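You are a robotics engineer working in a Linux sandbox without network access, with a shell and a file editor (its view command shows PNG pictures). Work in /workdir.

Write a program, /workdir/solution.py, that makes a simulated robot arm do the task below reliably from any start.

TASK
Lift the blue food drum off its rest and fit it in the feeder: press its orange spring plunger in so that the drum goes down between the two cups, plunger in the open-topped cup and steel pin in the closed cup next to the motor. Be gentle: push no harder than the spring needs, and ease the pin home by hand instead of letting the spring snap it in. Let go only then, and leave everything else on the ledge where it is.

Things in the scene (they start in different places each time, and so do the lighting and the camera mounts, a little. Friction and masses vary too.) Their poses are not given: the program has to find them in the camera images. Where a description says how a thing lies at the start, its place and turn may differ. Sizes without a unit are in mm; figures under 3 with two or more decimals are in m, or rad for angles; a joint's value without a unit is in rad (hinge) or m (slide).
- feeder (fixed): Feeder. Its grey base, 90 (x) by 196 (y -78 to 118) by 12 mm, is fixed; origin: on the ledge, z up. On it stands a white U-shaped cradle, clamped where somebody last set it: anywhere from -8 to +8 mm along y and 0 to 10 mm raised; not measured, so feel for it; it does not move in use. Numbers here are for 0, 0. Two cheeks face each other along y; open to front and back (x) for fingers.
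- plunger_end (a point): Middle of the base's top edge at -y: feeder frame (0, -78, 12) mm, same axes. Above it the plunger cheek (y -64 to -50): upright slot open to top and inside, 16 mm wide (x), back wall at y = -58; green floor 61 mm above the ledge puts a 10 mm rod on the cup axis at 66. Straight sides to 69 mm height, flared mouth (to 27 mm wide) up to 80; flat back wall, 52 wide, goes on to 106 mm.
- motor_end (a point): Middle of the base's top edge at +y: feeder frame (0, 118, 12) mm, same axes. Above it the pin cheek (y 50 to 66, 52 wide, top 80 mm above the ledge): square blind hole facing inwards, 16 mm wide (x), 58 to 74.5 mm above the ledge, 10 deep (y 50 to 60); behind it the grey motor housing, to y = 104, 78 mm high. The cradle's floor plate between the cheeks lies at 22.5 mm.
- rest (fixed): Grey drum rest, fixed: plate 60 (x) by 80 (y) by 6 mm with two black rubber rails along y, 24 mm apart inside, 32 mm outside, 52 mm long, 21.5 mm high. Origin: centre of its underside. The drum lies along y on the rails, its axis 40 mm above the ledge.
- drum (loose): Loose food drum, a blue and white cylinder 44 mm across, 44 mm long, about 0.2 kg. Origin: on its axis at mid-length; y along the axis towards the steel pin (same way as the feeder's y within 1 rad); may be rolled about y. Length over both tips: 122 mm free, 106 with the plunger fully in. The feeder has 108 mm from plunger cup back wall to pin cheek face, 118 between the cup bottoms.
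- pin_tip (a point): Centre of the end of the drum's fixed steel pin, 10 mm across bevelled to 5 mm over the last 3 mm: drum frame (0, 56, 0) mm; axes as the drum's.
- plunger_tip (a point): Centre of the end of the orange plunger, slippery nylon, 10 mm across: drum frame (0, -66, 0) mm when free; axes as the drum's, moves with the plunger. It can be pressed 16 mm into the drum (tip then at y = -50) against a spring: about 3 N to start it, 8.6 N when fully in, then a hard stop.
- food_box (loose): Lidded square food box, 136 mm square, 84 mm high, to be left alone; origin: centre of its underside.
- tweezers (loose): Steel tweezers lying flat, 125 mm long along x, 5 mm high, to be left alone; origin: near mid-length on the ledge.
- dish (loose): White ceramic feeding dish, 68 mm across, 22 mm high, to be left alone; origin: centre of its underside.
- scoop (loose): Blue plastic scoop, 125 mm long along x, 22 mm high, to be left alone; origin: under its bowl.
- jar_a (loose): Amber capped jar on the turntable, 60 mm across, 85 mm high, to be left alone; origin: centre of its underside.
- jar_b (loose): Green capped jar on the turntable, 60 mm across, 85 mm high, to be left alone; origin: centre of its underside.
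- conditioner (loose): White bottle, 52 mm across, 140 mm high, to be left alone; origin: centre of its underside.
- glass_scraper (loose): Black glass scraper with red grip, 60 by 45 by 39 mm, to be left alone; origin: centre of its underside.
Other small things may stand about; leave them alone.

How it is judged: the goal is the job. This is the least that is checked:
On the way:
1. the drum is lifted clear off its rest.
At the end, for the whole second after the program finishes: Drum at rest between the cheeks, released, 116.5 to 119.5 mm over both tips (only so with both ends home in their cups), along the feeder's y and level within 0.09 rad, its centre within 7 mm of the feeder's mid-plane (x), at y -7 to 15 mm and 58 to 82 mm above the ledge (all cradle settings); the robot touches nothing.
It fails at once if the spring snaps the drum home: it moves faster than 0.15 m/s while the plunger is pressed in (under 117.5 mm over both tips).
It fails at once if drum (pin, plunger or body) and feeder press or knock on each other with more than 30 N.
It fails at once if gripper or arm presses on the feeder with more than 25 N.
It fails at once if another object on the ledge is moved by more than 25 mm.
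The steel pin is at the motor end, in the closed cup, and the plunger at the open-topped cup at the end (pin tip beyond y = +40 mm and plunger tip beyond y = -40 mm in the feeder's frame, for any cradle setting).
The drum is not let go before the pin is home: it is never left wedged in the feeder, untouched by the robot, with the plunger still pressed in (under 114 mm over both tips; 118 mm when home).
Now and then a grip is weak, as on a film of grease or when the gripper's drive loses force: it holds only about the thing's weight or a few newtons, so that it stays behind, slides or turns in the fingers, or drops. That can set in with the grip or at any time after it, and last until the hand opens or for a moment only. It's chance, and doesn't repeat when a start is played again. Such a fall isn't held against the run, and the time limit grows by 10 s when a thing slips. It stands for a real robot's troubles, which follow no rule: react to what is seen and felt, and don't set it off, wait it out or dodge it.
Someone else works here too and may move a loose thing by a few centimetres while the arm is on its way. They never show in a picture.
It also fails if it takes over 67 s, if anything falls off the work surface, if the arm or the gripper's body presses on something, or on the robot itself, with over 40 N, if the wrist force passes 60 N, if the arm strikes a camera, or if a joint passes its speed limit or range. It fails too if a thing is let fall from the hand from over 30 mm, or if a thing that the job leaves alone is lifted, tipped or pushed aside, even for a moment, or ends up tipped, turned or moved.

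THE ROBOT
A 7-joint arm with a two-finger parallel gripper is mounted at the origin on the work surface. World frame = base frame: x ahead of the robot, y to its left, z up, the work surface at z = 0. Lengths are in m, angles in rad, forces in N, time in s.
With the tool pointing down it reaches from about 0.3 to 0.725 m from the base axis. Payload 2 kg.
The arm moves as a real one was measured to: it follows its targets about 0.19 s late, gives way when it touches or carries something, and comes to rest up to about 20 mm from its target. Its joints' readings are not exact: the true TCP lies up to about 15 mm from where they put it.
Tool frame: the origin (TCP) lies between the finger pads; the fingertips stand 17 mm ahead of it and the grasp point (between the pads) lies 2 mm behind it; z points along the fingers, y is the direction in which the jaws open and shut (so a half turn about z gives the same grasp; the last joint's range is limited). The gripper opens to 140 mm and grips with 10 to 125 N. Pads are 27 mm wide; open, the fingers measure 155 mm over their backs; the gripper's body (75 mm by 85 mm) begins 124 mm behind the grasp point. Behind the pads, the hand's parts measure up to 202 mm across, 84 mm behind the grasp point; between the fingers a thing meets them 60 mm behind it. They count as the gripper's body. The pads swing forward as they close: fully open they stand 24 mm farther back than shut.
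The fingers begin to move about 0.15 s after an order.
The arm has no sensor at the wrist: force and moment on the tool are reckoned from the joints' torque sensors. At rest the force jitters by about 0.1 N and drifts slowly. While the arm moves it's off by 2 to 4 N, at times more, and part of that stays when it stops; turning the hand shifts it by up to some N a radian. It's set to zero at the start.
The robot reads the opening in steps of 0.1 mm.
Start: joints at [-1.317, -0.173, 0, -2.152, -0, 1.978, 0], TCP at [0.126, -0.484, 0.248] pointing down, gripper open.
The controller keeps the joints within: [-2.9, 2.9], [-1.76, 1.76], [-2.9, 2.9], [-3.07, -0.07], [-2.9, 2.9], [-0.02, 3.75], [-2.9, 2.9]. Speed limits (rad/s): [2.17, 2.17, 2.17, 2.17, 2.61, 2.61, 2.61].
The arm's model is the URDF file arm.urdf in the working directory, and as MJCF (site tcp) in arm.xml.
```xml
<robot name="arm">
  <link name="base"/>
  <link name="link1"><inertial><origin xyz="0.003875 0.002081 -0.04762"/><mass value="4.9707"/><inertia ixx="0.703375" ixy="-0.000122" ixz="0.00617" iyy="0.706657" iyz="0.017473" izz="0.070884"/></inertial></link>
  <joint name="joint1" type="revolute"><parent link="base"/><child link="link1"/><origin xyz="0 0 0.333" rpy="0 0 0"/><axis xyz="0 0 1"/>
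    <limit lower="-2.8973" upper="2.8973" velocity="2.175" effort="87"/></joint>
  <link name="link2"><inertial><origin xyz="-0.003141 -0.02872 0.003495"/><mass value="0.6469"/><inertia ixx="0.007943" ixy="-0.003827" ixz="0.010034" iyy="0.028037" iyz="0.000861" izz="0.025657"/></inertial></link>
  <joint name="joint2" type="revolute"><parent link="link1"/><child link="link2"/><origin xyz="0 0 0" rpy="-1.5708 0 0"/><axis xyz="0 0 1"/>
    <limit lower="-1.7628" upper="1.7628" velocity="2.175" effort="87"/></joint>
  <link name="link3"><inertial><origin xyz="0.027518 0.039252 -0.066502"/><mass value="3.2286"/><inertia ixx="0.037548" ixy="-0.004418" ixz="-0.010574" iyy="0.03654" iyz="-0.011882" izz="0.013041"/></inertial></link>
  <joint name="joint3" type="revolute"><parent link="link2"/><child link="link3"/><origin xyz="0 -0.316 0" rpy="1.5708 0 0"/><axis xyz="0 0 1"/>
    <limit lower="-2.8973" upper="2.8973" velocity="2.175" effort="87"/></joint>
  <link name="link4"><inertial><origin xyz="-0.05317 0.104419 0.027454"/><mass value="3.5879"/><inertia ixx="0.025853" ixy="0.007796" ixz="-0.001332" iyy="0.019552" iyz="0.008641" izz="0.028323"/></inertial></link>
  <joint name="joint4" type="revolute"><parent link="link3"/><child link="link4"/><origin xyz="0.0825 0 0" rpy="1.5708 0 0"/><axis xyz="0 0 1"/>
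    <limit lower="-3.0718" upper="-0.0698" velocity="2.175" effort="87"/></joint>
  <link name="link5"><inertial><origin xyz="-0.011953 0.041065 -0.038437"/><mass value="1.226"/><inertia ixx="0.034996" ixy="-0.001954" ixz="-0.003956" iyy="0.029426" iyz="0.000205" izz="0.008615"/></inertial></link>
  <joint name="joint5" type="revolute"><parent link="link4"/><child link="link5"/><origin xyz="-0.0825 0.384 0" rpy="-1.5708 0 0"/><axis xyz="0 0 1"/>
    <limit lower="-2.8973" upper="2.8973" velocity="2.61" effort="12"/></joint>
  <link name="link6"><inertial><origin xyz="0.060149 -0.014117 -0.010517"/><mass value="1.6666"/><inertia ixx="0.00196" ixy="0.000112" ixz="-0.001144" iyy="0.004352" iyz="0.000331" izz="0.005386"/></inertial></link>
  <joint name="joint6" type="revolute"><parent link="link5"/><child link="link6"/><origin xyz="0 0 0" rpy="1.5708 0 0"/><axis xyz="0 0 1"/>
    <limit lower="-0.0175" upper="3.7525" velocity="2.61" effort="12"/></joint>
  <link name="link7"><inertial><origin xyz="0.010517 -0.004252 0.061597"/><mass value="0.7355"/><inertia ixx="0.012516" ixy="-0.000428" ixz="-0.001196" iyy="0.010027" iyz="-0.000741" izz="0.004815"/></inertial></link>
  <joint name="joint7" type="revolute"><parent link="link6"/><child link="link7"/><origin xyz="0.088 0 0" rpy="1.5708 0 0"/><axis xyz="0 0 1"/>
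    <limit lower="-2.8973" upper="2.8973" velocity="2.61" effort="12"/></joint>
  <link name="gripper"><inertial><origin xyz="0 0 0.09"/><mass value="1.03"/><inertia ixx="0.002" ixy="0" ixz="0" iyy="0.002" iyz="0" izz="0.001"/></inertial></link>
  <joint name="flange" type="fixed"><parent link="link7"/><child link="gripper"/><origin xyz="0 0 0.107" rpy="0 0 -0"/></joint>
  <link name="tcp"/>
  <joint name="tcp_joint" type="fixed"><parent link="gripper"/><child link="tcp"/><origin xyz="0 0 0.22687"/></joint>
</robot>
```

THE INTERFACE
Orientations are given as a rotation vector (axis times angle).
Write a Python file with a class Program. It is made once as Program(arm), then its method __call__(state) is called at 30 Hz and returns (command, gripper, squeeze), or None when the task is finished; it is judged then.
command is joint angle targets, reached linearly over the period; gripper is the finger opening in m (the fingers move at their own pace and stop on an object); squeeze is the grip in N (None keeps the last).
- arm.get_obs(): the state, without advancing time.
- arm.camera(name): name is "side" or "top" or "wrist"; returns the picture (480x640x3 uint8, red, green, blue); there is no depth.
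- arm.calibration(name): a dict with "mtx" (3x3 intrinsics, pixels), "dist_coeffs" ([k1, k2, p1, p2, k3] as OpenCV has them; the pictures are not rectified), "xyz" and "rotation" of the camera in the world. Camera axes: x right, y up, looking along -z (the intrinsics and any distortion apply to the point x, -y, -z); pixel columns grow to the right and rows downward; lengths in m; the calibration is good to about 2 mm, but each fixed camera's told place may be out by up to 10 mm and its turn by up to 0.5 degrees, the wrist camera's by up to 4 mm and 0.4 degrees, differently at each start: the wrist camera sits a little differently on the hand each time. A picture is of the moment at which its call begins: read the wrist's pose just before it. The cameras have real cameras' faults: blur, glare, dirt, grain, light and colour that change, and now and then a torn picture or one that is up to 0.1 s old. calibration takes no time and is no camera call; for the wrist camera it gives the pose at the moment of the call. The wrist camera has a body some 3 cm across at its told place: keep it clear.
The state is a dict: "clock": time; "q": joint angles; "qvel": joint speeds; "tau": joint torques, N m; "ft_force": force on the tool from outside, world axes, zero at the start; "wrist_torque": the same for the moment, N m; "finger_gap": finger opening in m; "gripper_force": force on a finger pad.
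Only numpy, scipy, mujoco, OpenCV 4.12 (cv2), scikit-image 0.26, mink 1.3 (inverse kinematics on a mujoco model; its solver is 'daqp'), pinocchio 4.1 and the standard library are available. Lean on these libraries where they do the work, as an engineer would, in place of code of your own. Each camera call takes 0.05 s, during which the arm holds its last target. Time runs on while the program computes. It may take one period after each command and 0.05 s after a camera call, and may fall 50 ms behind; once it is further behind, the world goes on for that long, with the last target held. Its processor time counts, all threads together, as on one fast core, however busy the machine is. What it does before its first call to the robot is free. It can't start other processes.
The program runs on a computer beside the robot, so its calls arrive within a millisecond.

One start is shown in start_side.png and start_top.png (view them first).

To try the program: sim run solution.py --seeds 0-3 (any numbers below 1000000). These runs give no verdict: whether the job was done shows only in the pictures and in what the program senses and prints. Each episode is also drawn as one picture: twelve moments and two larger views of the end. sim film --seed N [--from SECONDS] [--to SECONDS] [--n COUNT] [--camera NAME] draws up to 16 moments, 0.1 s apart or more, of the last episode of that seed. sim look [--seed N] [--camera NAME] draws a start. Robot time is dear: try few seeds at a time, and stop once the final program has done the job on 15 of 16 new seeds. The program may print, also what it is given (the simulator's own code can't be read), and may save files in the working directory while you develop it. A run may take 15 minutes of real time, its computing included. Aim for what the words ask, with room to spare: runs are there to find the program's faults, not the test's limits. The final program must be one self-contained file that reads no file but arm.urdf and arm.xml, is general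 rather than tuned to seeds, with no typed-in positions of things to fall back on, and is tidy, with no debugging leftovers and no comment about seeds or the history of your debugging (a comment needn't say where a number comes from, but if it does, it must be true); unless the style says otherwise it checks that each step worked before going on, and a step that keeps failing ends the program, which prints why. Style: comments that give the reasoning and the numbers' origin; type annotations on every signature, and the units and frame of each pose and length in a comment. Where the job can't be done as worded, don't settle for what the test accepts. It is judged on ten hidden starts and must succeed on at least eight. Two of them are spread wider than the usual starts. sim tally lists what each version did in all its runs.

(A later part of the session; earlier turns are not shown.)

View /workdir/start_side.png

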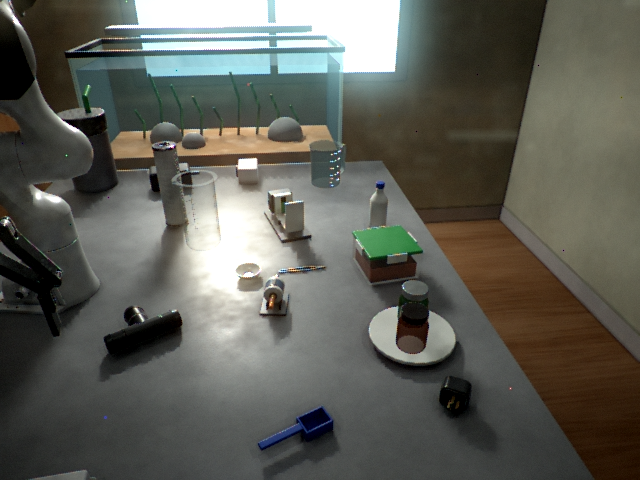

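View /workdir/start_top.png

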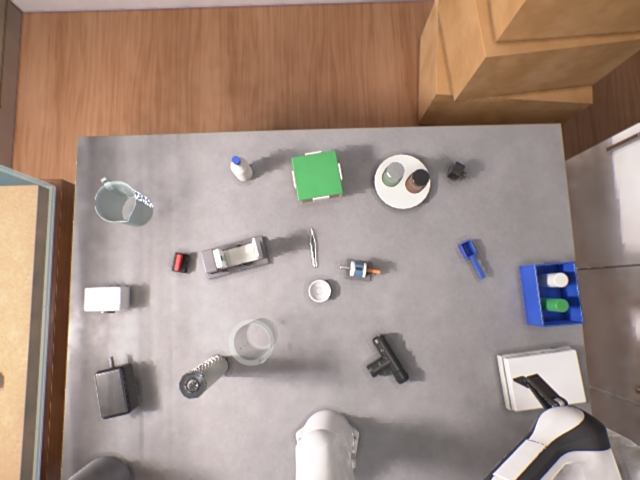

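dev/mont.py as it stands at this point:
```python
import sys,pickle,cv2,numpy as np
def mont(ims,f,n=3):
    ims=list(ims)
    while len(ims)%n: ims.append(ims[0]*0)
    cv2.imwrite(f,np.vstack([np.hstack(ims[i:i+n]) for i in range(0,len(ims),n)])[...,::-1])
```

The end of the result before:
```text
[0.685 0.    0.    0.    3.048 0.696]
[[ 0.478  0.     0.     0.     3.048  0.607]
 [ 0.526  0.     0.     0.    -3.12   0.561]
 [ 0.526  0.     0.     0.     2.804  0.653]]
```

```bash
cd /workdir; sed -n '/^# -* job/,$p' solution.py
```

```bash
cd /workdir; sim run solution.py --seeds 1000-1005
```

```text
# --------------------------------------------------------------------------------- job

OPEN = 70 * MM  # clears the drum by 13 mm a side and keeps the hand slim among the jars
NARROW = 58 * MM  # for a drum on the bare ledge, which may have rolled up to other things
SQUEEZE = 80.  # N; friction must hold the spring's 8.6 N and the cups' side loads
FULL_SQUEEZE = 125.  # N, the gripper's most
LOOKOUTS = ((0.53, 0.17, 0.32), (0.53, -0.17, 0.32))  # m, world: over each half of the reach
LOWEST_LOOK = 0.115  # m, world z of the TCP: the fingertips stay above the food box's lid
ANY_HEADING = np.arange(0, 2 * np.pi, 0.2)  # rad
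TRIES = 5
BLOCKED = "something is in the way of the fingers beside the drum"

# The drum's centre during the fitting; m, cradle frame.
CARRY_Z = 148 * MM  # the drum's underside clears the back wall by 20 mm
PRESS_Z = 93 * MM  # pin 8 mm above its cheek, plunger's top 8 mm below the wall's top
TOUCH_Y = BACK_WALL - PLUNGER_TIP  # the free plunger just touches the back wall
READY_Y = TOUCH_Y + 6 * MM
PRESSED_Y = TOUCH_Y - 15 * MM  # midway between the pin clearing (14) and the hard stop (16)
HOME_Y = PIN_BOTTOM - PIN_TIP

# Forces, N. In slow moves just after taring, the reading was seen to be off by up to 2 N.
HARD_STOP = 10.8  # along y: more than the spring's 8.6 N can explain
RUBBING = 5.  # along y: so little that the pin must be bearing on its cheek
FLOOR = 3.  # along z, on top of the plunger's drag on the wall: twice that reading's ripple
JAMMED = 9.  # along z

# m, drum frame: the tops of the band's edges and of the plunger's tip. In the wrist picture
# they mostly repeat to about a pixel while the grip holds.
LANDMARKS = np.array([(0, BAND_END, DRUM_RADIUS), (0, -BAND_END, DRUM_RADIUS),
                      (0, PLUNGER_TIP, ROD_RADIUS)])
SLIP_PIXELS = 2.


def spring_force(y: float) -> float:
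    """The plunger's force (N) with the drum's centre at `y` (m, cradle frame).

    3 N to start and 8.6 N at 16 mm; the step to 3 N is spread over 2 mm.
    """
    return float(np.interp(TOUCH_Y - y, (0, 2 * MM, 16 * MM), (0, 3.7, 8.6)))


def fit_drum(view: View, guess: Array, model: Model, lean: float = 0.) -> Fit:
    """Fit the drum near world pose `guess`, letting it turn by about `lean` (rad) in the pads."""
    guesses = [guess @ pose((0, 0, drop), (pitch, 0, 0)) for drop in (0, -0.012)
               for pitch in ((0, -2 * lean, 2 * lean) if lean else (0,))]
    start = view.search(model, guesses, 35, 1.5).pose
    return refine([view], model, start, (0.005, 0.005, 0.005, lean, 0, 0.03))


class Setback(Exception):
    """A step did not work; the job is taken up again from a safe place."""


class GiveUp(Exception):
    """The job cannot be finished."""


class Program:
    def __init__(self, arm: Any) -> None:
        cv2.setNumThreads(1)  # all threads' time counts anyway
        self.arm = arm
        self.servo = Servo()
        self.state: dict[str, Any] = {}
        self.forces: deque[Array] = deque(maxlen=5)  # N, world: enough to calm the jitter
        self.places: deque[Array] = deque(maxlen=6)  # m, world: the TCP's last places
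        self.zero = np.zeros(3)  # N, world: the force reading out of contact
        self.opening = OPEN
        self.squeeze = SQUEEZE
        self.cradle = np.eye(4)  # world pose
        self.held: Array | None = None  # the drum's pose in the hand, while it is gripped
        self.steps = self.job()

    def __call__(self, state: dict[str, Any]) -> tuple[Array, float, float] | None:
        self.state = state
        self.servo.read(np.array(state["q"]))
        self.forces.append(np.array(state["ft_force"]))
        self.places.append(self.servo.tcp()[:3, 3])
        try:
            return next(self.steps), self.opening, self.squeeze
        except StopIteration:
            self.say("done: the drum is in the feeder")
        except GiveUp as reason:
            self.say(f"giving up: {reason}")
        return None

    def say(self, text: str) -> None:
        print(f"{self.state['clock']:5.1f} s  {text}")

    # ---- moving and sensing

    def force(self) -> Array:
        """Force on the tool (N, world) since the last taring."""
        return np.mean(self.forces, 0) - self.zero

    def tare(self) -> None:
        """Zero the force; its error changes with every large move."""
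        self.zero = np.mean(self.forces, 0)

    def stalled(self, direction: Array) -> bool:
        """Whether the hand has all but stopped along a world direction.

        The readings creep on against a stop as the joints' play is taken up; 0.6 mm in these
        five periods is half the slowest speed asked for.
        """
        return bool(abs((self.places[-1] - self.places[0]) @ direction) < 0.6 * MM)

    def grip_is_slack(self) -> bool:
        """Whether the gripper's drive has lost force."""
        return bool(self.state["gripper_force"] < SQUEEZE / 2)

    def tick(self, goal: Array) -> Steps:
        """One period towards the hand's world pose `goal`."""
        yield self.servo.step(goal)
        # The pads give by about 4 mm on the drum; much more, and it is not between them.
        if self.held is not None and self.state["finger_gap"] < 2 * DRUM_RADIUS - 12 * MM:
            self.held = None
            raise Setback("the drum has left the fingers")

    def hold(self, duration: float) -> Steps:
        """Keep the hand where it was last sent for `duration` (s)."""
        for _ in range(round(duration / DT)):
            yield from self.tick(self.servo.goal)

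    def move(self, goal: Array, speed: float = 0.25, settle: float = 0.4,
             limit: float = np.inf) -> Steps:
        """Take the hand to a world pose at a mean `speed` (m/s), then wait `settle` (s).

        If something pushes it up with more than `limit` (N), it backs off and returns False.
        """
        at = sweep(self.servo.goal, goal)
        marks = [at(share) for share in np.linspace(0, 1, 5)]
        legs = [inv(a) @ b for a, b in zip(marks, marks[1:])]
        length = sum(np.linalg.norm(leg[:3, 3]) for leg in legs)
        turn = sum(np.linalg.norm(turn_of(leg)) for leg in legs)
        swivel, swing = self.servo.swivel, swivel_for(goal) - self.servo.swivel
        lean = np.linalg.norm(goal[:3, 2] - self.servo.goal[:3, 2])
        # The rates (rad/s) keep the joints well under their speed limits; leaning the hand turns
        # its wrist joints some three times as far. The root keeps to 0.75 m/s^2.
        duration = max(length / speed + abs(swing) / 0.9, turn / 0.8 + lean / 0.5,
                       2.6 * np.sqrt(length), 0.3)
        for share in np.append(ease(duration), np.ones(round(settle / DT))):
            self.servo.swivel = swivel + share * swing
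            yield from self.tick(at(share))
            if self.force()[2] > limit:
                self.servo.halt()
                yield from self.move(pose((0, 0, 2 * MM)) @ self.servo.goal, settle=0.2)
                return False
        return True

    def rise(self, height: float) -> Steps:
        """Take the hand straight up to world z = `height` (m), unless it is there already."""
        gap = height - self.servo.goal[2, 3]
        if gap > MM:
            yield from self.move(pose((0, 0, gap)) @ self.servo.goal, settle=0.1)

    def top_view(self) -> View:
        return View(self.arm.camera("top"), self.arm.calibration("top"))

    def wrist_view(self) -> View:
        """A wrist picture. It may be 0.1 s old, so what it is to show must be at rest in it."""
        self.servo.read(np.array(self.arm.get_obs()["q"]))
        calibration = self.arm.calibration("wrist")
        view = View(self.arm.camera("wrist"), calibration, self.servo.tcp())
        view.tilt_hand(self.servo.tilt)
        return view

    def look(self, fit: Callable[[View], Fit]) -> tuple[View, Fit]:
        """Fit a wrist picture; a poor fit may be a bad picture, so it gets a second one."""
        for _ in range(2):
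            view = self.wrist_view()
            found = fit(view)
            if found.support > SURE:
                break
        return view, found

    # ---- finding things

    def measure(self, thing: Thing, guess: Array) -> Steps:
        """Look at a thing from two heights. Returns its world pose, or None if it isn't there."""
        for _ in range(3):
            above = levelled(guess)
            above[2, 3] = thing.high_look
            yield from self.move(above @ OVER, speed=0.33)
            high, first = self.look(partial(spot, thing=thing, guess=guess))
            if first.support < SURE:
                return None
            above = levelled(first.pose)
            above[2, 3] = max(above[2, 3] + thing.low_look, LOWEST_LOOK)
            self.tare()
            yield from self.move(above @ OVER, speed=0.12, limit=10)
            low, second = self.look(partial(spot, thing=thing, guess=first.pose))
            guess = second.pose if second.support > SURE else first.pose
            # The tilt explains up to 8 mm between the two; more means that the thing has moved.
            if second.support > SURE and np.linalg.norm((first.pose - guess)[:2, 3]) < 10 * MM:
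                leans = abs(guess[2, 1]) > 0.08  # else it is taken to lie level
                both = refine([high, low], thing.model, guess if leans else levelled(guess),
                              (0.01, 0.01, 0.01, 0.05 * leans, 0, 0.05), tilt_spread=0.03)
                if both.support > SURE:
                    self.servo.set_tilt(inv(low.tcp) @ low.hand)
                    return both.pose
            yield from self.rise(thing.high_look)
        return None

    def find(self, thing: Thing, hint: Array | None, headings: Array) -> Steps:
        """Returns a thing's world pose, with the hand above it.

        If it is not near the world pose `hint`, the wrist and top cameras scan for it at the
        given `headings` (rad, world), with the hand at several places: glare or the arm may
        hide it from either.
        """
        if hint is not None:
            found = yield from self.measure(thing, hint)
            if found is not None:
                return found
        for place in (None, *LOOKOUTS):
            yield from self.rise(0.24)
            if place is None:
                yield from self.hold(0.3)
            else:
                yield from self.move(pose(place) @ OVER, speed=0.33)
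            for camera in (self.wrist_view, self.top_view):
                best = scan(camera(), thing, headings)
                if best.support > LIKELY and 0.3 < np.hypot(*best.pose[:2, 3]) < 0.76:
                    found = yield from self.measure(thing, best.pose)
                    if found is not None:
                        return found
        raise GiveUp(f"the {thing.name} is nowhere to be seen within reach")

    # ---- holding the drum

    def grip(self, drum: Array) -> Steps:
        """Grip the drum lying at world pose `drum`; the hand is above it."""
        self.opening = NARROW if drum[2, 3] < (REST_AXIS + DRUM_RADIUS) / 2 else OPEN
        for _ in range(3):
            # A little below the axis, but with the fingertips (17 mm ahead) well off the ledge.
            depth = np.clip(drum[2, 3] - 27 * MM, -3 * MM, 3 * MM)
            goal = drum @ pose((0, 0, -depth)) @ OVER
            self.tare()
            arrived = yield from self.move(goal, speed=0.05, limit=6)
            # A fingertip may stop on something; that will do if the pads reach past the axis.
            if not arrived and self.servo.hand()[2, 3] > drum[2, 3] + 10 * MM:
                raise Setback(BLOCKED)
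            _, seen = self.look(partial(fit_drum, guess=drum, model=drum_model))
            shift = inv(drum) @ seen.pose
            if seen.support < SURE or abs(shift[0, 3]) > 10 * MM:
                raise Setback("the drum is no longer where it was")
            if np.linalg.norm(shift[:2, 3]) < 3 * MM and abs(heading(shift)) < 0.05:
                break
            drum = drum @ pose(shift[:3, 3], (0, 0, heading(shift)))
        self.opening, self.squeeze = 0., SQUEEZE
        yield from self.hold(0.8)
        if abs(self.state["finger_gap"] - 2 * DRUM_RADIUS) > 7 * MM:
            raise Setback("the fingers did not close on the drum")
        # The jaws centre the drum, so it is measured anew; it keeps the lean it lay with.
        view, seen = self.look(partial(fit_drum, guess=drum, model=drum_model))
        if seen.support < PARTLY_SURE:
            raise Setback("the drum is not to be seen between the fingers")
        self.held = inv(view.hand) @ seen.pose

    def sight_drum(self, pressed: bool) -> tuple[View, bool]:
        """Measure the drum in the hand again. Returns the picture and whether the grip held.

        A torn picture can look like a slip, so a slip must show twice.
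        """
        model = partial(drum_model, plunger_tip=None if pressed else PLUNGER_TIP)
        marks = LANDMARKS[:2] if pressed else LANDMARKS
        for _ in range(2):
            view = self.wrist_view()
            expected = view.hand @ self.held
            seen = fit_drum(view, expected, model, lean=0. if pressed else 0.1)
            moved = np.abs(view.project(seen.pose, marks) - view.project(expected, marks)).max()
            if seen.support > PARTLY_SURE and moved < SLIP_PIXELS:
                # Its depth and lean were seen better on the rest; only creep is taken in.
                seen = refine([view], model, expected, (MM, MM, 0, 0, 0, 0), reaches=(3, 2.5))
                self.held = inv(view.hand) @ seen.pose
                return view, True
        if seen.support > PARTLY_SURE:
            self.held = inv(view.hand) @ seen.pose
        self.squeeze = FULL_SQUEEZE
        return view, False

    def check_grip(self, pressed: bool = False) -> View:
        """Make sure that the drum is firmly held. Returns the picture that shows it."""
        view, firm = self.sight_drum(pressed)
        if not firm:
            raise Setback("the drum has slipped in the fingers")
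        if self.grip_is_slack():
            raise Setback("the grip has gone slack")
        return view

    def let_go(self) -> Steps:
        """Open the hand, keeping the arm's load as it is until the fingers are clear."""
        self.held = None
        self.opening = OPEN
        yield from self.hold(0.6)
        self.servo.push = np.zeros(3)

    def put_down(self, place: Array) -> Steps:
        """Lay the drum down at world pose `place`, where it lay before; it is still held."""
        over = place.copy()
        over[2, 3] = (self.servo.goal @ self.held)[2, 3]
        yield from self.move(over @ inv(self.held), settle=0)
        yield from self.move(pose((0, 0, 0.025)) @ place @ inv(self.held), settle=0.3)
        self.sight_drum(pressed=False)
        self.tare()
        # It aims 6 mm low and stops at 4 N: the drum's weight and as much again.
        yield from self.move(pose((0, 0, -0.006)) @ place @ inv(self.held), speed=0.025, limit=4)

    # ---- fitting the drum

    def drum_at(self) -> Array:
        """The held drum's centre (m, cradle frame)."""
        return (inv(self.cradle) @ self.servo.hand() @ self.held)[:3, 3]

    def drum_goal(self) -> Array:
        """The pose (cradle frame) last asked of the held drum."""
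        return inv(self.cradle) @ self.servo.goal @ self.held

    def cradle_force(self) -> Array:
        """Force on the tool (N, cradle frame); the spring pushes along +y."""
        return self.force() @ self.cradle[:3, :3]

    def guide(self, drum: Array) -> Steps:
        """One period towards a pose of the drum (cradle frame), bearing the spring's force."""
        self.servo.push = -spring_force(drum[1, 3]) * self.cradle[:3, 1]
        yield from self.tick(self.cradle @ drum @ inv(self.held))

    def steer(self, target: Sequence[float], duration: float, settle: float = 0.,
              stop: Callable[[], bool] | None = None, pitch: float = 0.) -> Steps:
        """Take the drum's centre straight to `target` (m, cradle frame) in `duration` (s).

        It ends along the cradle's y but for `pitch` (rad, pin end up), and waits `settle` (s).
        Returns True if `stop` ended the move early.
        """
        start = self.drum_goal()
        centre, lean = start[:3, 3], turn_of(start)
        for share in np.append(ease(duration), np.ones(round(settle / DT))):
            yield from self.guide(pose(centre + share * (target - centre),
                                       lean + share * ((pitch, 0, 0) - lean)))
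            if stop is not None and stop():
                return True
        return False

    def sight_cradle(self, view: View) -> None:
        """Correct the cradle's place from its pin end, seen beside the held drum.

        The joint readings miss up to 2 mm of play, which changes with the load.
        """
        seen = refine([view], pin_end_model, self.cradle, (2 * MM, 2 * MM, 0, 0, 0, 0),
                      reaches=(5, 3, 2.5))
        if seen.support > SURE:
            self.cradle = seen.pose

    def press(self) -> Steps:
        """Bring the drum between the cheeks and press its plunger in against the back wall."""
        yield from self.move(self.cradle @ pose((0, READY_Y, CARRY_Z)) @ inv(self.held), settle=0.1)
        self.check_grip()
        yield from self.steer((0, READY_Y, PRESS_Z), 1., 0.4)
        self.sight_cradle(self.check_grip())
        self.tare()

        def amiss() -> bool:
            """The hard stop is felt, or far too little of the spring: the drum is sliding."""
            felt = self.cradle_force()[1]
            return (felt > HARD_STOP or felt < spring_force(self.drum_at()[1]) - 5
                    or self.grip_is_slack())

        # A pause 2 mm short lets the camera set the last of the way under the full load.
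        if (yield from self.steer((0, PRESSED_Y + 2 * MM, PRESS_Z), 1.8, 0.3, amiss)):
            yield from self.steer(self.drum_at(), 0.1, 0.2)
        self.sight_cradle(self.check_grip(pressed=True))
        if self.drum_at()[1] > PRESSED_Y + 5 * MM or self.cradle_force()[1] < 3:
            raise Setback("the plunger did not go in")
        if (yield from self.steer((0, PRESSED_Y, PRESS_Z), 0.4, 0.2, amiss)):
            self.check_grip(pressed=True)

    def lower(self) -> Steps:
        """Slide the pressed drum down. Returns whether the plunger was felt on the slot's floor."""
        drum = self.drum_goal()
        drag = [0.]  # N along z, as read on the way down
        for step in range(round(6 / DT)):
            force, height = self.cradle_force(), self.drum_at()[2]
            near_floor = height < CUP_AXIS + 3 * MM  # in trials it was felt at 60 to 65 mm
            if force[2] > JAMMED or (near_floor and force[2] > np.median(drag) + FLOOR
                                     and self.stalled(self.cradle[:3, 2])):
                return near_floor
            if not near_floor and height < PRESS_Z - 5 * MM:
                drag.append(force[2])
            if height < CUP_AXIS - 11 * MM:
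                break
            # Keep to the 2 mm between the plunger's hard stop and the pin's cheek by feel.
            give = 3 * MM * DT * (int(force[1] > HARD_STOP) - int(force[1] < RUBBING))
            drum[1, 3] = np.clip(drum[1, 3] + give, PRESSED_Y - 2.5 * MM, PRESSED_Y + 2.5 * MM)
            speed = np.interp(drum[2, 3], (CUP_AXIS, CUP_AXIS + 8 * MM), (8 * MM, 18 * MM))  # m/s
            drum[2, 3] = max(drum[2, 3] - speed * DT * min(step / 8, 1), height - 5 * MM)
            yield from self.guide(drum)
        return False

    def ease_home(self, height: float, pitch: float) -> Steps:
        """Let the spring out slowly. Returns whether the pin has bottomed in its cup.

        The drum's centre stays at z = `height` (m, cradle frame), its pin end raised by
        `pitch` (rad).
        """
        bias = self.cradle_force()[1] - spring_force(self.drum_at()[1])  # N, of the reading

        def bottomed() -> bool:
            """The pin, not the hand, bears the spring's last 4.4 N."""
            relief = spring_force(self.drum_at()[1]) + bias - self.cradle_force()[1]
            return relief > 7 or (relief > 4.5 and self.stalled(self.cradle[:3, 1]))

        # Some 7 mm/s, a twentieth of what counts as a snap. It aims past home, to feel the end.
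        yield from self.steer((0, HOME_Y + 2.5 * MM, height), 2., 1.5, bottomed, pitch)
        # Stop pressing on, but keep the pin against the bottom.
        yield from self.steer(self.drum_at() + (0, 0.2 * MM, 0), 0.1, 0.2, pitch=pitch)
        self.sight_cradle(self.sight_drum(pressed=True)[0])
        return abs(self.drum_at()[1] - HOME_Y) < 3 * MM

    def insert(self) -> Steps:
        """Fit the held drum; it is still held at the end."""
        yield from self.press()
        if not (yield from self.lower()):
            # Most likely the pin has caught its cheek's top edge.
            self.say("the drum stuck on its way down; pressing a little further")
            yield from self.steer((0, self.drum_goal()[1, 3], PRESS_Z), 0.8)
            self.sight_cradle(self.check_grip(pressed=True))
            yield from self.steer((0, PRESSED_Y - MM, PRESS_Z), 0.3, 0.3)
            if not (yield from self.lower()):
                raise Setback("the drum does not go down between the cheeks")
        # 1 mm up takes the load off the floor; the pin has 3 mm to spare either way.
        yield from self.steer((0, self.drum_goal()[1, 3], self.drum_at()[2] + MM), 0.2, 0.3)
        # Even if the drum has slipped, it cannot be gripped anew now: on is the only way.
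        self.sight_cradle(self.sight_drum(pressed=True)[0])
        level = self.drum_goal()[2, 3]
        # Turned about the plunger's tip, 51 mm off, 0.035 rad moves the pin by 3.7 mm.
        for pitch in (0., -0.035, 0.035):
            height = level + (PRESSED_Y - BACK_WALL) * pitch
            if pitch:
                self.say("the pin missed its cup; trying at another height")
                yield from self.steer((0, PRESSED_Y, height), 0.8, 0.2, pitch=pitch)
            if (yield from self.ease_home(height, pitch)):
                return
        raise Setback("the pin does not go into its cup")

    def withdraw(self) -> Steps:
        """Take the held drum out of the cups, if it is in them, letting the spring out slowly."""
        x, y, z = self.drum_at()
        if (abs(x) > 0.015 or abs(y) > 0.04 or z > PRESS_Z + 0.02
                or abs(heading(self.drum_goal())) > 0.2):
            return
        if z < PRESS_Z - 5 * MM and y < TOUCH_Y - MM:
            yield from self.steer((0, PRESSED_Y, z), 1., 0.2)
            yield from self.steer((0, PRESSED_Y, PRESS_Z), 1.5, 0.2)
            y = PRESSED_Y
        yield from self.steer((0, max(y, READY_Y), max(z, PRESS_Z)),
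                              1.5 if y < TOUCH_Y else 0.6, 0.1)

    def is_home(self, drum: Array) -> bool:
        """Whether a drum at this world pose lies in both cups.

        With the pin on top of its cheek it would lie 10 mm higher and 4 mm further on; wedged
        short of the cup, 10 mm further back.
        """
        seen = inv(self.cradle) @ drum
        off = seen[:3, 3] - (0, HOME_Y, CUP_AXIS - 2 * MM)  # let go, the pin sinks in its cup
        aligned = seen[1, 1] > np.cos(0.09)
        return bool(aligned and np.all(abs(off) < (5 * MM, 4 * MM, 6 * MM)))

    def back_off(self) -> Steps:
        """Raise the open hand from the cradle. Returns whether the drum is seen to be home."""
        yield from self.move(self.cradle @ pose((0, HOME_Y, 0.135)) @ OVER, speed=0.1)
        model = partial(drum_model, plunger_tip=BACK_WALL - HOME_Y)
        home = self.cradle @ pose((0, HOME_Y, CUP_AXIS))
        _, seen = self.look(partial(fit_drum, guess=home, model=model))
        return seen.support > PARTLY_SURE and self.is_home(seen.pose)

    # ---- the whole job

    def job(self) -> Steps:
        """Measure the cradle, then fetch and fit the drum, starting over after a setback."""
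        top = self.top_view()
        rough = scan(top, DRUM, ANY_HEADING)
        hint, headings = None, np.arange(0, 2 * np.pi, 0.1)
        if rough.support > LIKELY:
            # The feeder points the same way as the drum within 1 rad.
            hint, headings = rough.pose, heading(rough.pose) + np.arange(-1.1, 1.11, 0.1)
        rough = scan(top, CRADLE, headings)
        # The cradle is measured first, while no drum in the hand hides it.
        self.cradle = yield from self.find(CRADLE, rough.pose if rough.support > LIKELY else None,
                                           headings)
        # The hand's tilt depends on the arm's posture, so each place keeps its own.
        cradle_tilt = self.servo.tilt
        carry_height = self.cradle[2, 3] + CARRY_Z  # m, world
        rest = rest_tilt = None  # the drum's world pose when first gripped, and the tilt there
        setbacks: list[str] = []
        while True:
            try:
                if self.held is not None:
                    # Only a fresh grip tells again just how the drum lies in the hand.
                    yield from self.withdraw()
                    yield from self.rise(carry_height)
                    self.servo.set_tilt(rest_tilt)
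                    yield from self.put_down(rest)
                    hint = rest
                if setbacks:
                    yield from self.let_go()
                    yield from self.rise(carry_height)
                # Feeling for a blocked drum again and again would only disturb what blocks it.
                if len(setbacks) >= TRIES or setbacks.count(BLOCKED) >= 2:
                    raise GiveUp(f"{len(setbacks)} tries failed; the last because {setbacks[-1]}")
                hint = yield from self.find(DRUM, hint, ANY_HEADING)
                if self.is_home(hint):
                    return
                yield from self.grip(hint)
                if rest is None:
                    rest, rest_tilt = hint, self.servo.tilt
                yield from self.withdraw()  # in case it fell into the cradle
                yield from self.rise(carry_height)
                self.check_grip()
                self.servo.set_tilt(cradle_tilt)
                yield from self.insert()
                yield from self.let_go()
                if (yield from self.back_off()):
                    return
                hint = self.cradle @ pose((0, HOME_Y, CUP_AXIS))
                raise Setback("the released drum is not seen to lie in both cups")
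            except Setback as reason:
                setbacks.append(str(reason))
                self.say(setbacks[-1])
                if self.held is None and self.opening == 0:
                    # It can only have fallen from where the hand is.
                    hint = levelled(self.servo.hand() @ inv(OVER))
                    hint[2, 3] = REST_AXIS
```

```text
seed 1000: ran (44.53 s, 1.38 s of it while the program computed)
  peaks (forces smoothed over 0.04 s; joint_speed as a share of its limit): {'wrist_N': 8.77, 'joint_speed': 0.49}
  printed:
     11.0 s  the drum has left the fingers
     18.9 s  the drum has slipped in the fingers
     43.1 s  done: the drum is in the feeder
seed 1001: ran (29.3 s, 1.88 s of it while the program computed)
  peaks (forces smoothed over 0.04 s; joint_speed as a share of its limit): {'wrist_N': 8.99, 'joint_speed': 0.46}
  printed:
     27.9 s  done: the drum is in the feeder
seed 1002: ran (27.29 s, 1.09 s of it while the program computed)
  peaks (forces smoothed over 0.04 s; joint_speed as a share of its limit): {'wrist_N': 9.51, 'joint_speed': 0.53}
  printed:
     25.9 s  done: the drum is in the feeder
seed 1003: ran (34.93 s, 1.46 s of it while the program computed)
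  peaks (forces smoothed over 0.04 s; joint_speed as a share of its limit): {'wrist_N': 8.5, 'joint_speed': 0.5}
  printed:
     12.0 s  the drum has left the fingers
     33.6 s  done: the drum is in the feeder
seed 1004: ran (28.38 s, 1.08 s of it while the program computed)
  peaks (forces smoothed over 0.04 s; joint_speed as a share of its limit): {'wrist_N': 8.81, 'joint_speed': 0.43}
  printed:
     27.0 s  done: the drum is in the feeder
seed 1005: ran (26.87 s, 0.97 s of it while the program computed)
  peaks (forces smoothed over 0.04 s; joint_speed as a share of its limit): {'wrist_N': 9.59, 'joint_speed': 0.46}
  printed:
     25.5 s  done: the drum is in the feeder
seed 1000 drawn, picture: /workdir/pics/film_25_1000.png
seed 1001 drawn, picture: /workdir/pics/film_25_1001.png
seed 1002 drawn, picture: /workdir/pics/film_25_1002.png
seed 1003 drawn, picture: /workdir/pics/film_25_1003.png
seed 1004 drawn, picture: /workdir/pics/film_25_1004.png
seed 1005 drawn, picture: /workdir/pics/film_25_1005.png
6 run
```

```bash
cd /workdir; sim film --seed 1000 --from 16.5 --to 25 --n 16 --camera wrist; cat > dev/ends.py <<'E'
import sys,glob;sys.path.append('dev')
from mont import *
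ims=[]
for s in range(int(sys.argv[1]),int(sys.argv[2])+1):
    f=max(glob.glob(f'pics/film_*_{s}.png'),key=lambda x:int(x.split('_')[1]));im=cv2.imread(f)[675+140:675+340,250:380,::-1]
    im=cv2.resize(im,None,fx=2.4,fy=2.4,interpolation=cv2.INTER_CUBIC);cv2.putText(im,str(s),(5,20),0,.7,(255,255,0),2);ims.append(im)
mont(ims,'m.png',6)
E
python dev/ends.py 1000 1005; ls pics/part*
```

View /workdir/m.png

```text
picture: /workdir/pics/part_1_1000.png
pics/part_0_7.png
pics/part_1_1000.png
```

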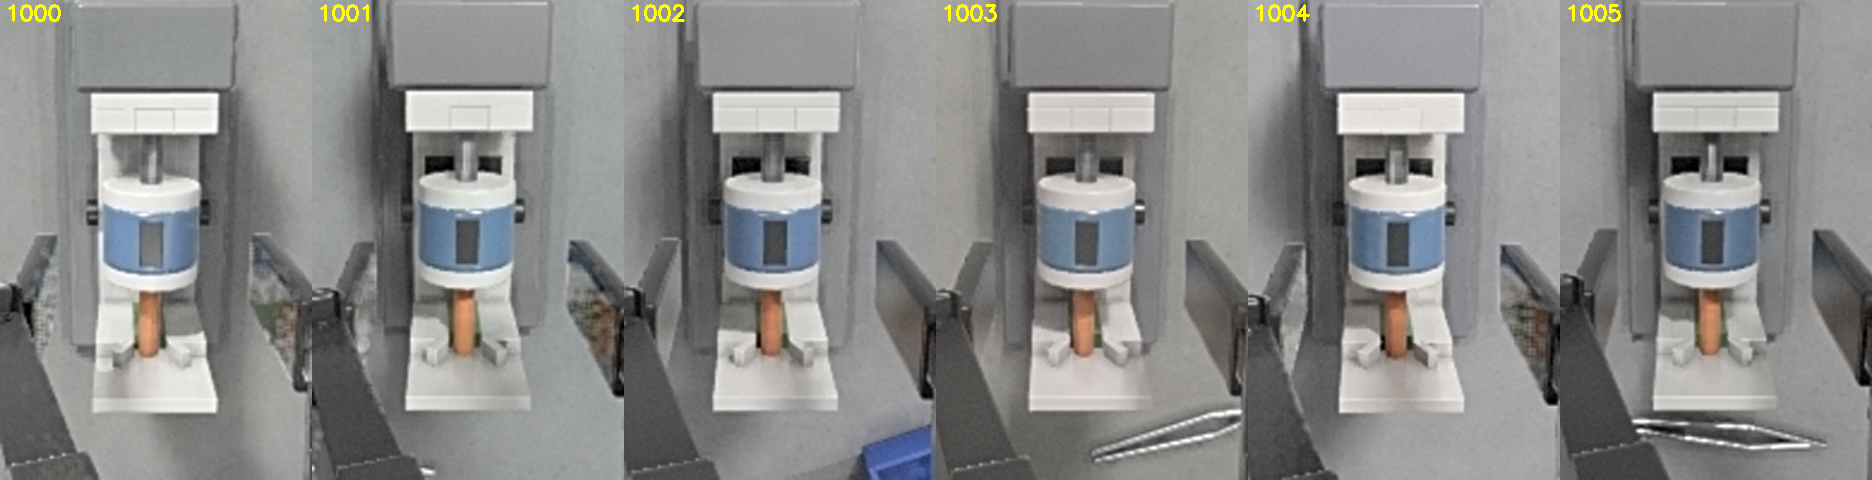

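View /workdir/pics/part_1_1000.png

```bash
cd /workdir; sim run solution.py --seeds 1006-1010 | grep -v drawn
```

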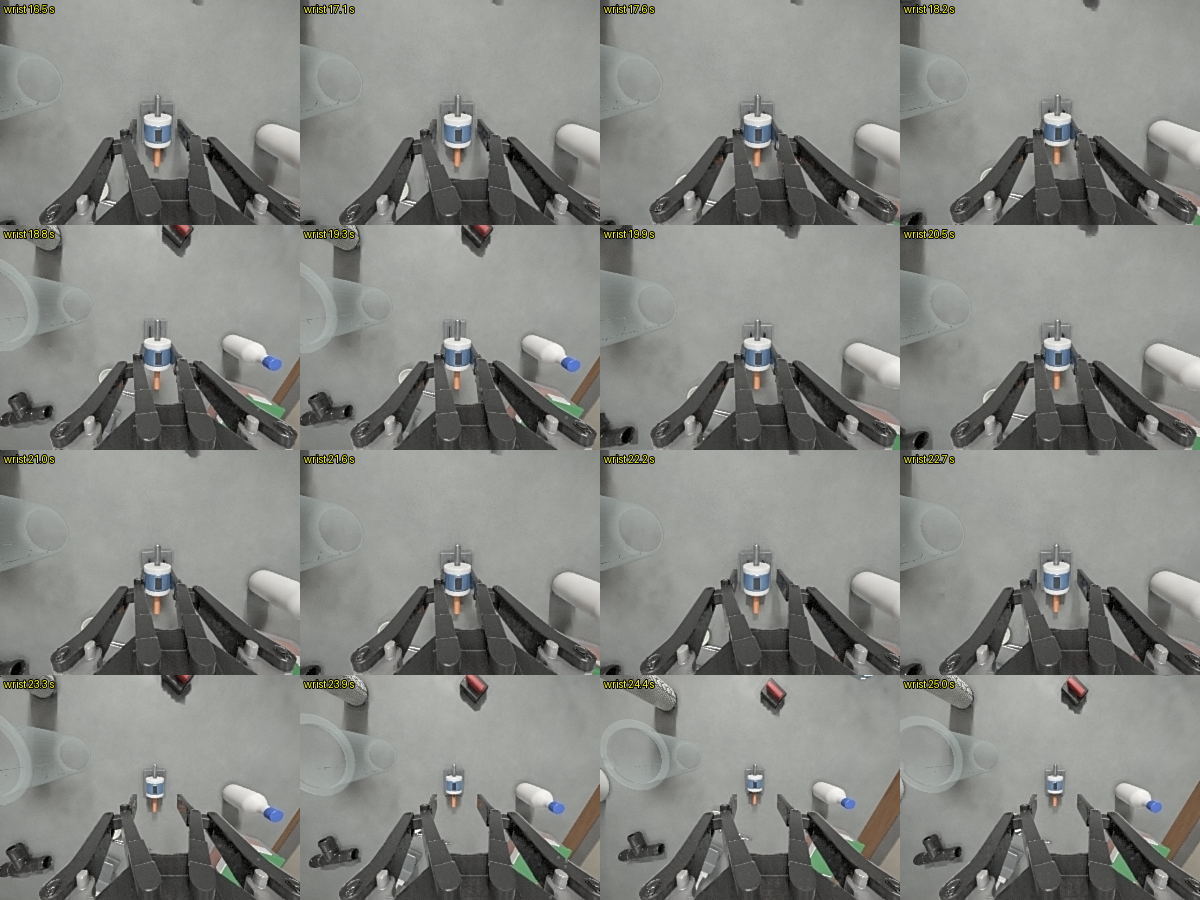

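```text
seed 1006: ran (26.68 s, 0.92 s of it while the program computed)
  peaks (forces smoothed over 0.04 s; joint_speed as a share of its limit): {'wrist_N': 9.84, 'joint_speed': 0.46}
  printed:
     25.3 s  done: the drum is in the feeder
seed 1007: ran (26.37 s, 1.18 s of it while the program computed)
  peaks (forces smoothed over 0.04 s; joint_speed as a share of its limit): {'wrist_N': 9.59, 'joint_speed': 0.46}
  printed:
     25.0 s  done: the drum is in the feeder
seed 1008: ran (26.2 s, 0.87 s of it while the program computed)
  peaks (forces smoothed over 0.04 s; joint_speed as a share of its limit): {'wrist_N': 8.71, 'joint_speed': 0.57}
  printed:
     24.9 s  done: the drum is in the feeder
seed 1009: ran (29.13 s, 1.1 s of it while the program computed)
  peaks (forces smoothed over 0.04 s; joint_speed as a share of its limit): {'wrist_N': 9.07, 'joint_speed': 0.49}
  printed:
     27.8 s  done: the drum is in the feeder
seed 1010: ran (33.27 s, 0.97 s of it while the program computed)
  peaks (forces smoothed over 0.04 s; joint_speed as a share of its limit): {'wrist_N': 9.08, 'joint_speed': 0.39}
  printed:
     11.2 s  the drum has left the fingers
     31.9 s  done: the drum is in the feeder
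5 run
```

```bash
cd /workdir; sim run solution.py --seeds 1011-1015 | grep -v drawn; python dev/ends.py 1006 1015; sim tally | tail -8
```

View /workdir/m.png

```text
seed 1011: ran (25.83 s, 1.03 s of it while the program computed)
  peaks (forces smoothed over 0.04 s; joint_speed as a share of its limit): {'wrist_N': 8.55, 'joint_speed': 0.53}
  printed:
     24.5 s  done: the drum is in the feeder
seed 1012: ran (27.56 s, 0.96 s of it while the program computed)
  peaks (forces smoothed over 0.04 s; joint_speed as a share of its limit): {'wrist_N': 9.05, 'joint_speed': 0.47}
  printed:
     26.2 s  done: the drum is in the feeder
seed 1013: ran (28.22 s, 1.12 s of it while the program computed)
  peaks (forces smoothed over 0.04 s; joint_speed as a share of its limit): {'wrist_N': 9.02, 'joint_speed': 0.45}
  printed:
     26.9 s  done: the drum is in the feeder
seed 1014: ran (45.14 s, 1.62 s of it while the program computed)
  peaks (forces smoothed over 0.04 s; joint_speed as a share of its limit): {'wrist_N': 8.88, 'joint_speed': 0.35}
  printed:
     11.8 s  the drum has slipped in the fingers
     22.5 s  the drum has left the fingers
     43.7 s  done: the drum is in the feeder
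seed 1015: ran (25.92 s, 0.86 s of it while the program computed)
  peaks (forces smoothed over 0.04 s; joint_speed as a share of its limit): {'wrist_N': 8.58, 'joint_speed': 0.53}
  printed:
     24.5 s  done: the drum is in the feeder
5 run
version 2, dev/p1.py: 2 runs, on seeds 0-1; peak wrist force 2 N, highest fall 0 mm, largest shift of a thing to be left alone 0 mm
version 3, dev/run.py: 1 runs, on seeds 0; peak wrist force 5 N, highest fall 0 mm, largest shift of a thing to be left alone 0 mm
version 4, dev/run.py: 2 runs, on seeds 0-1; peak wrist force 9 N, highest fall 2 mm, largest shift of a thing to be left alone 0 mm
version 5, dev/run.py: 4 runs, on seeds 0,2,13-14; peak wrist force 12 N, highest fall 0 mm, largest shift of a thing to be left alone 0 mm
version 6, dev/run.py: 4 runs, on seeds 6,9,11,29; peak wrist force 9 N, highest fall 0 mm, largest shift of a thing to be left alone 0 mm
version 7, dev/runi.py: 3 runs, on seeds 3-4,7; peak wrist force 32 N, highest fall 93 mm, largest shift of a thing to be left alone 90 mm
version 8, dev/runi.py: 2 runs, on seeds 8,10; peak wrist force 9 N, highest fall 84 mm, largest shift of a thing to be left alone 62 mm
version 9, solution.py as it stands: 16 runs, on seeds 1000-1015; peak wrist force 10 N, highest fall 0 mm, largest shift of a thing to be left alone 0 mm
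```

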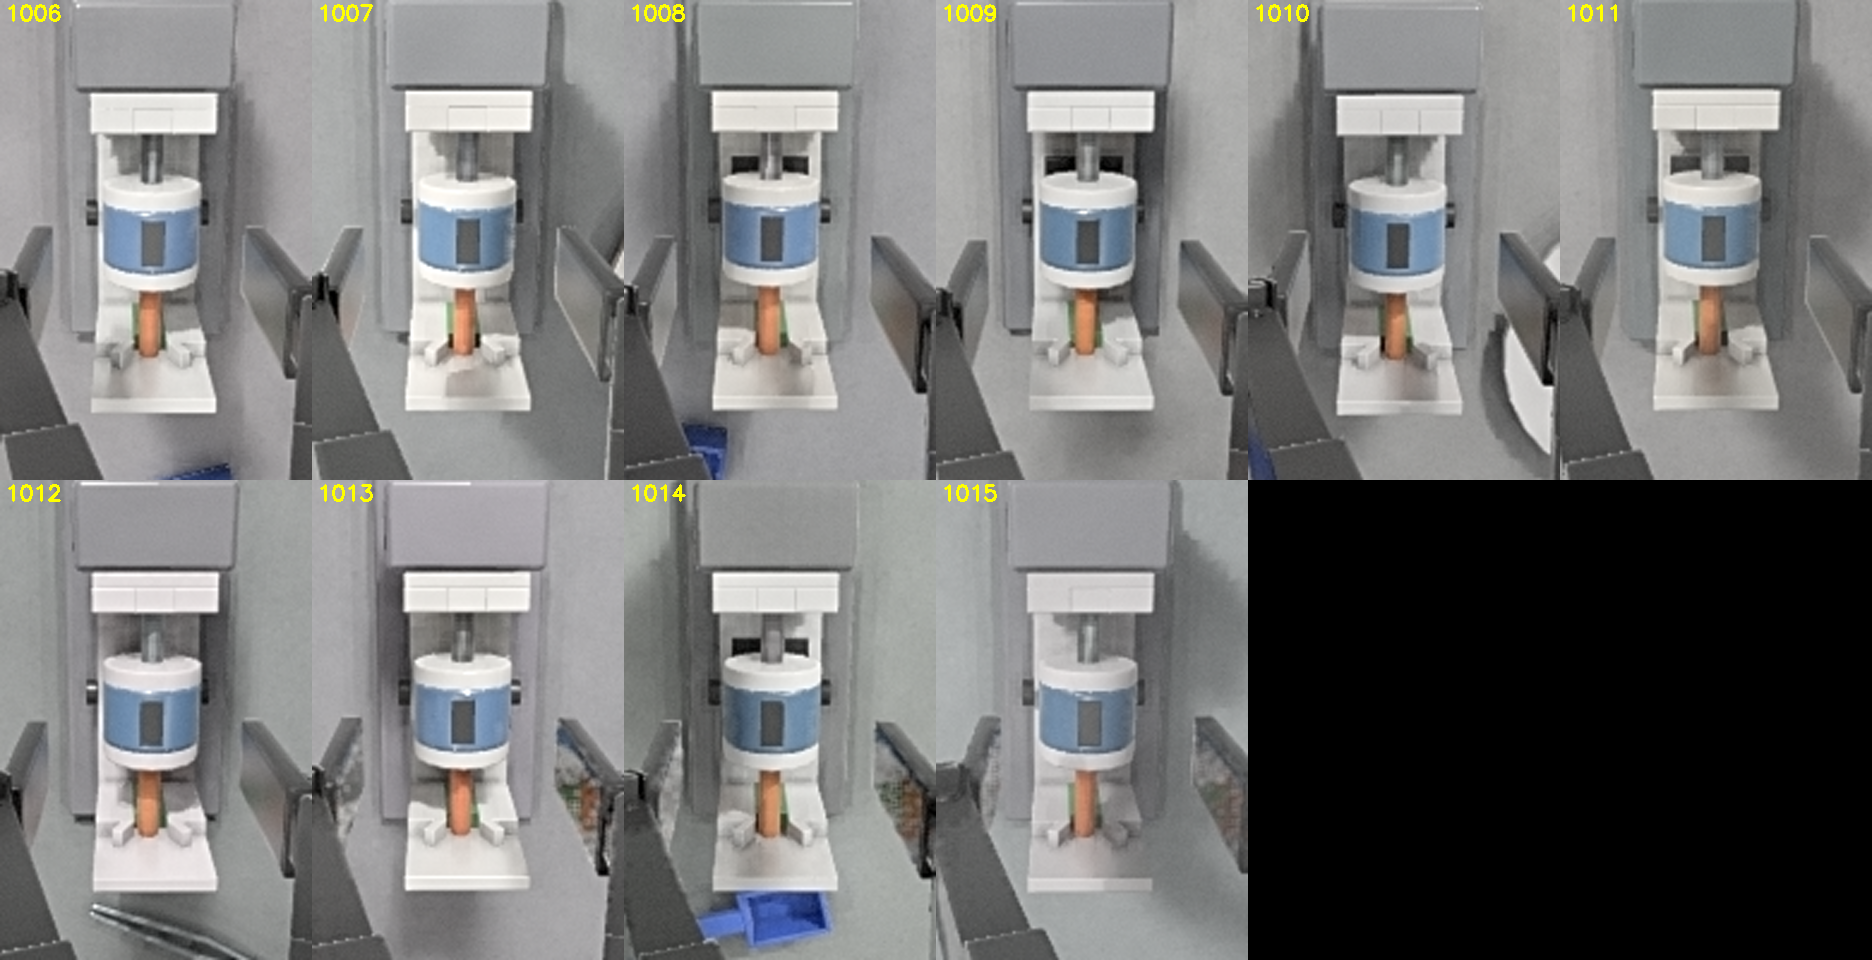

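```bash
cd /workdir; grep -n -i -E 'dbg|seed|pickle|open\(|/workdir' solution.py; wc -l solution.py; python -m py_compile solution.py && echo ok; rm -rf m.png m0.png m1.png __pycache__; sim tally | tail -1
```

```text
1073 solution.py
ok
version 9, solution.py as it stands: 16 runs, on seeds 1000-1015; peak wrist force 10 N, highest fall 0 mm, largest shift of a thing to be left alone 0 mm
```

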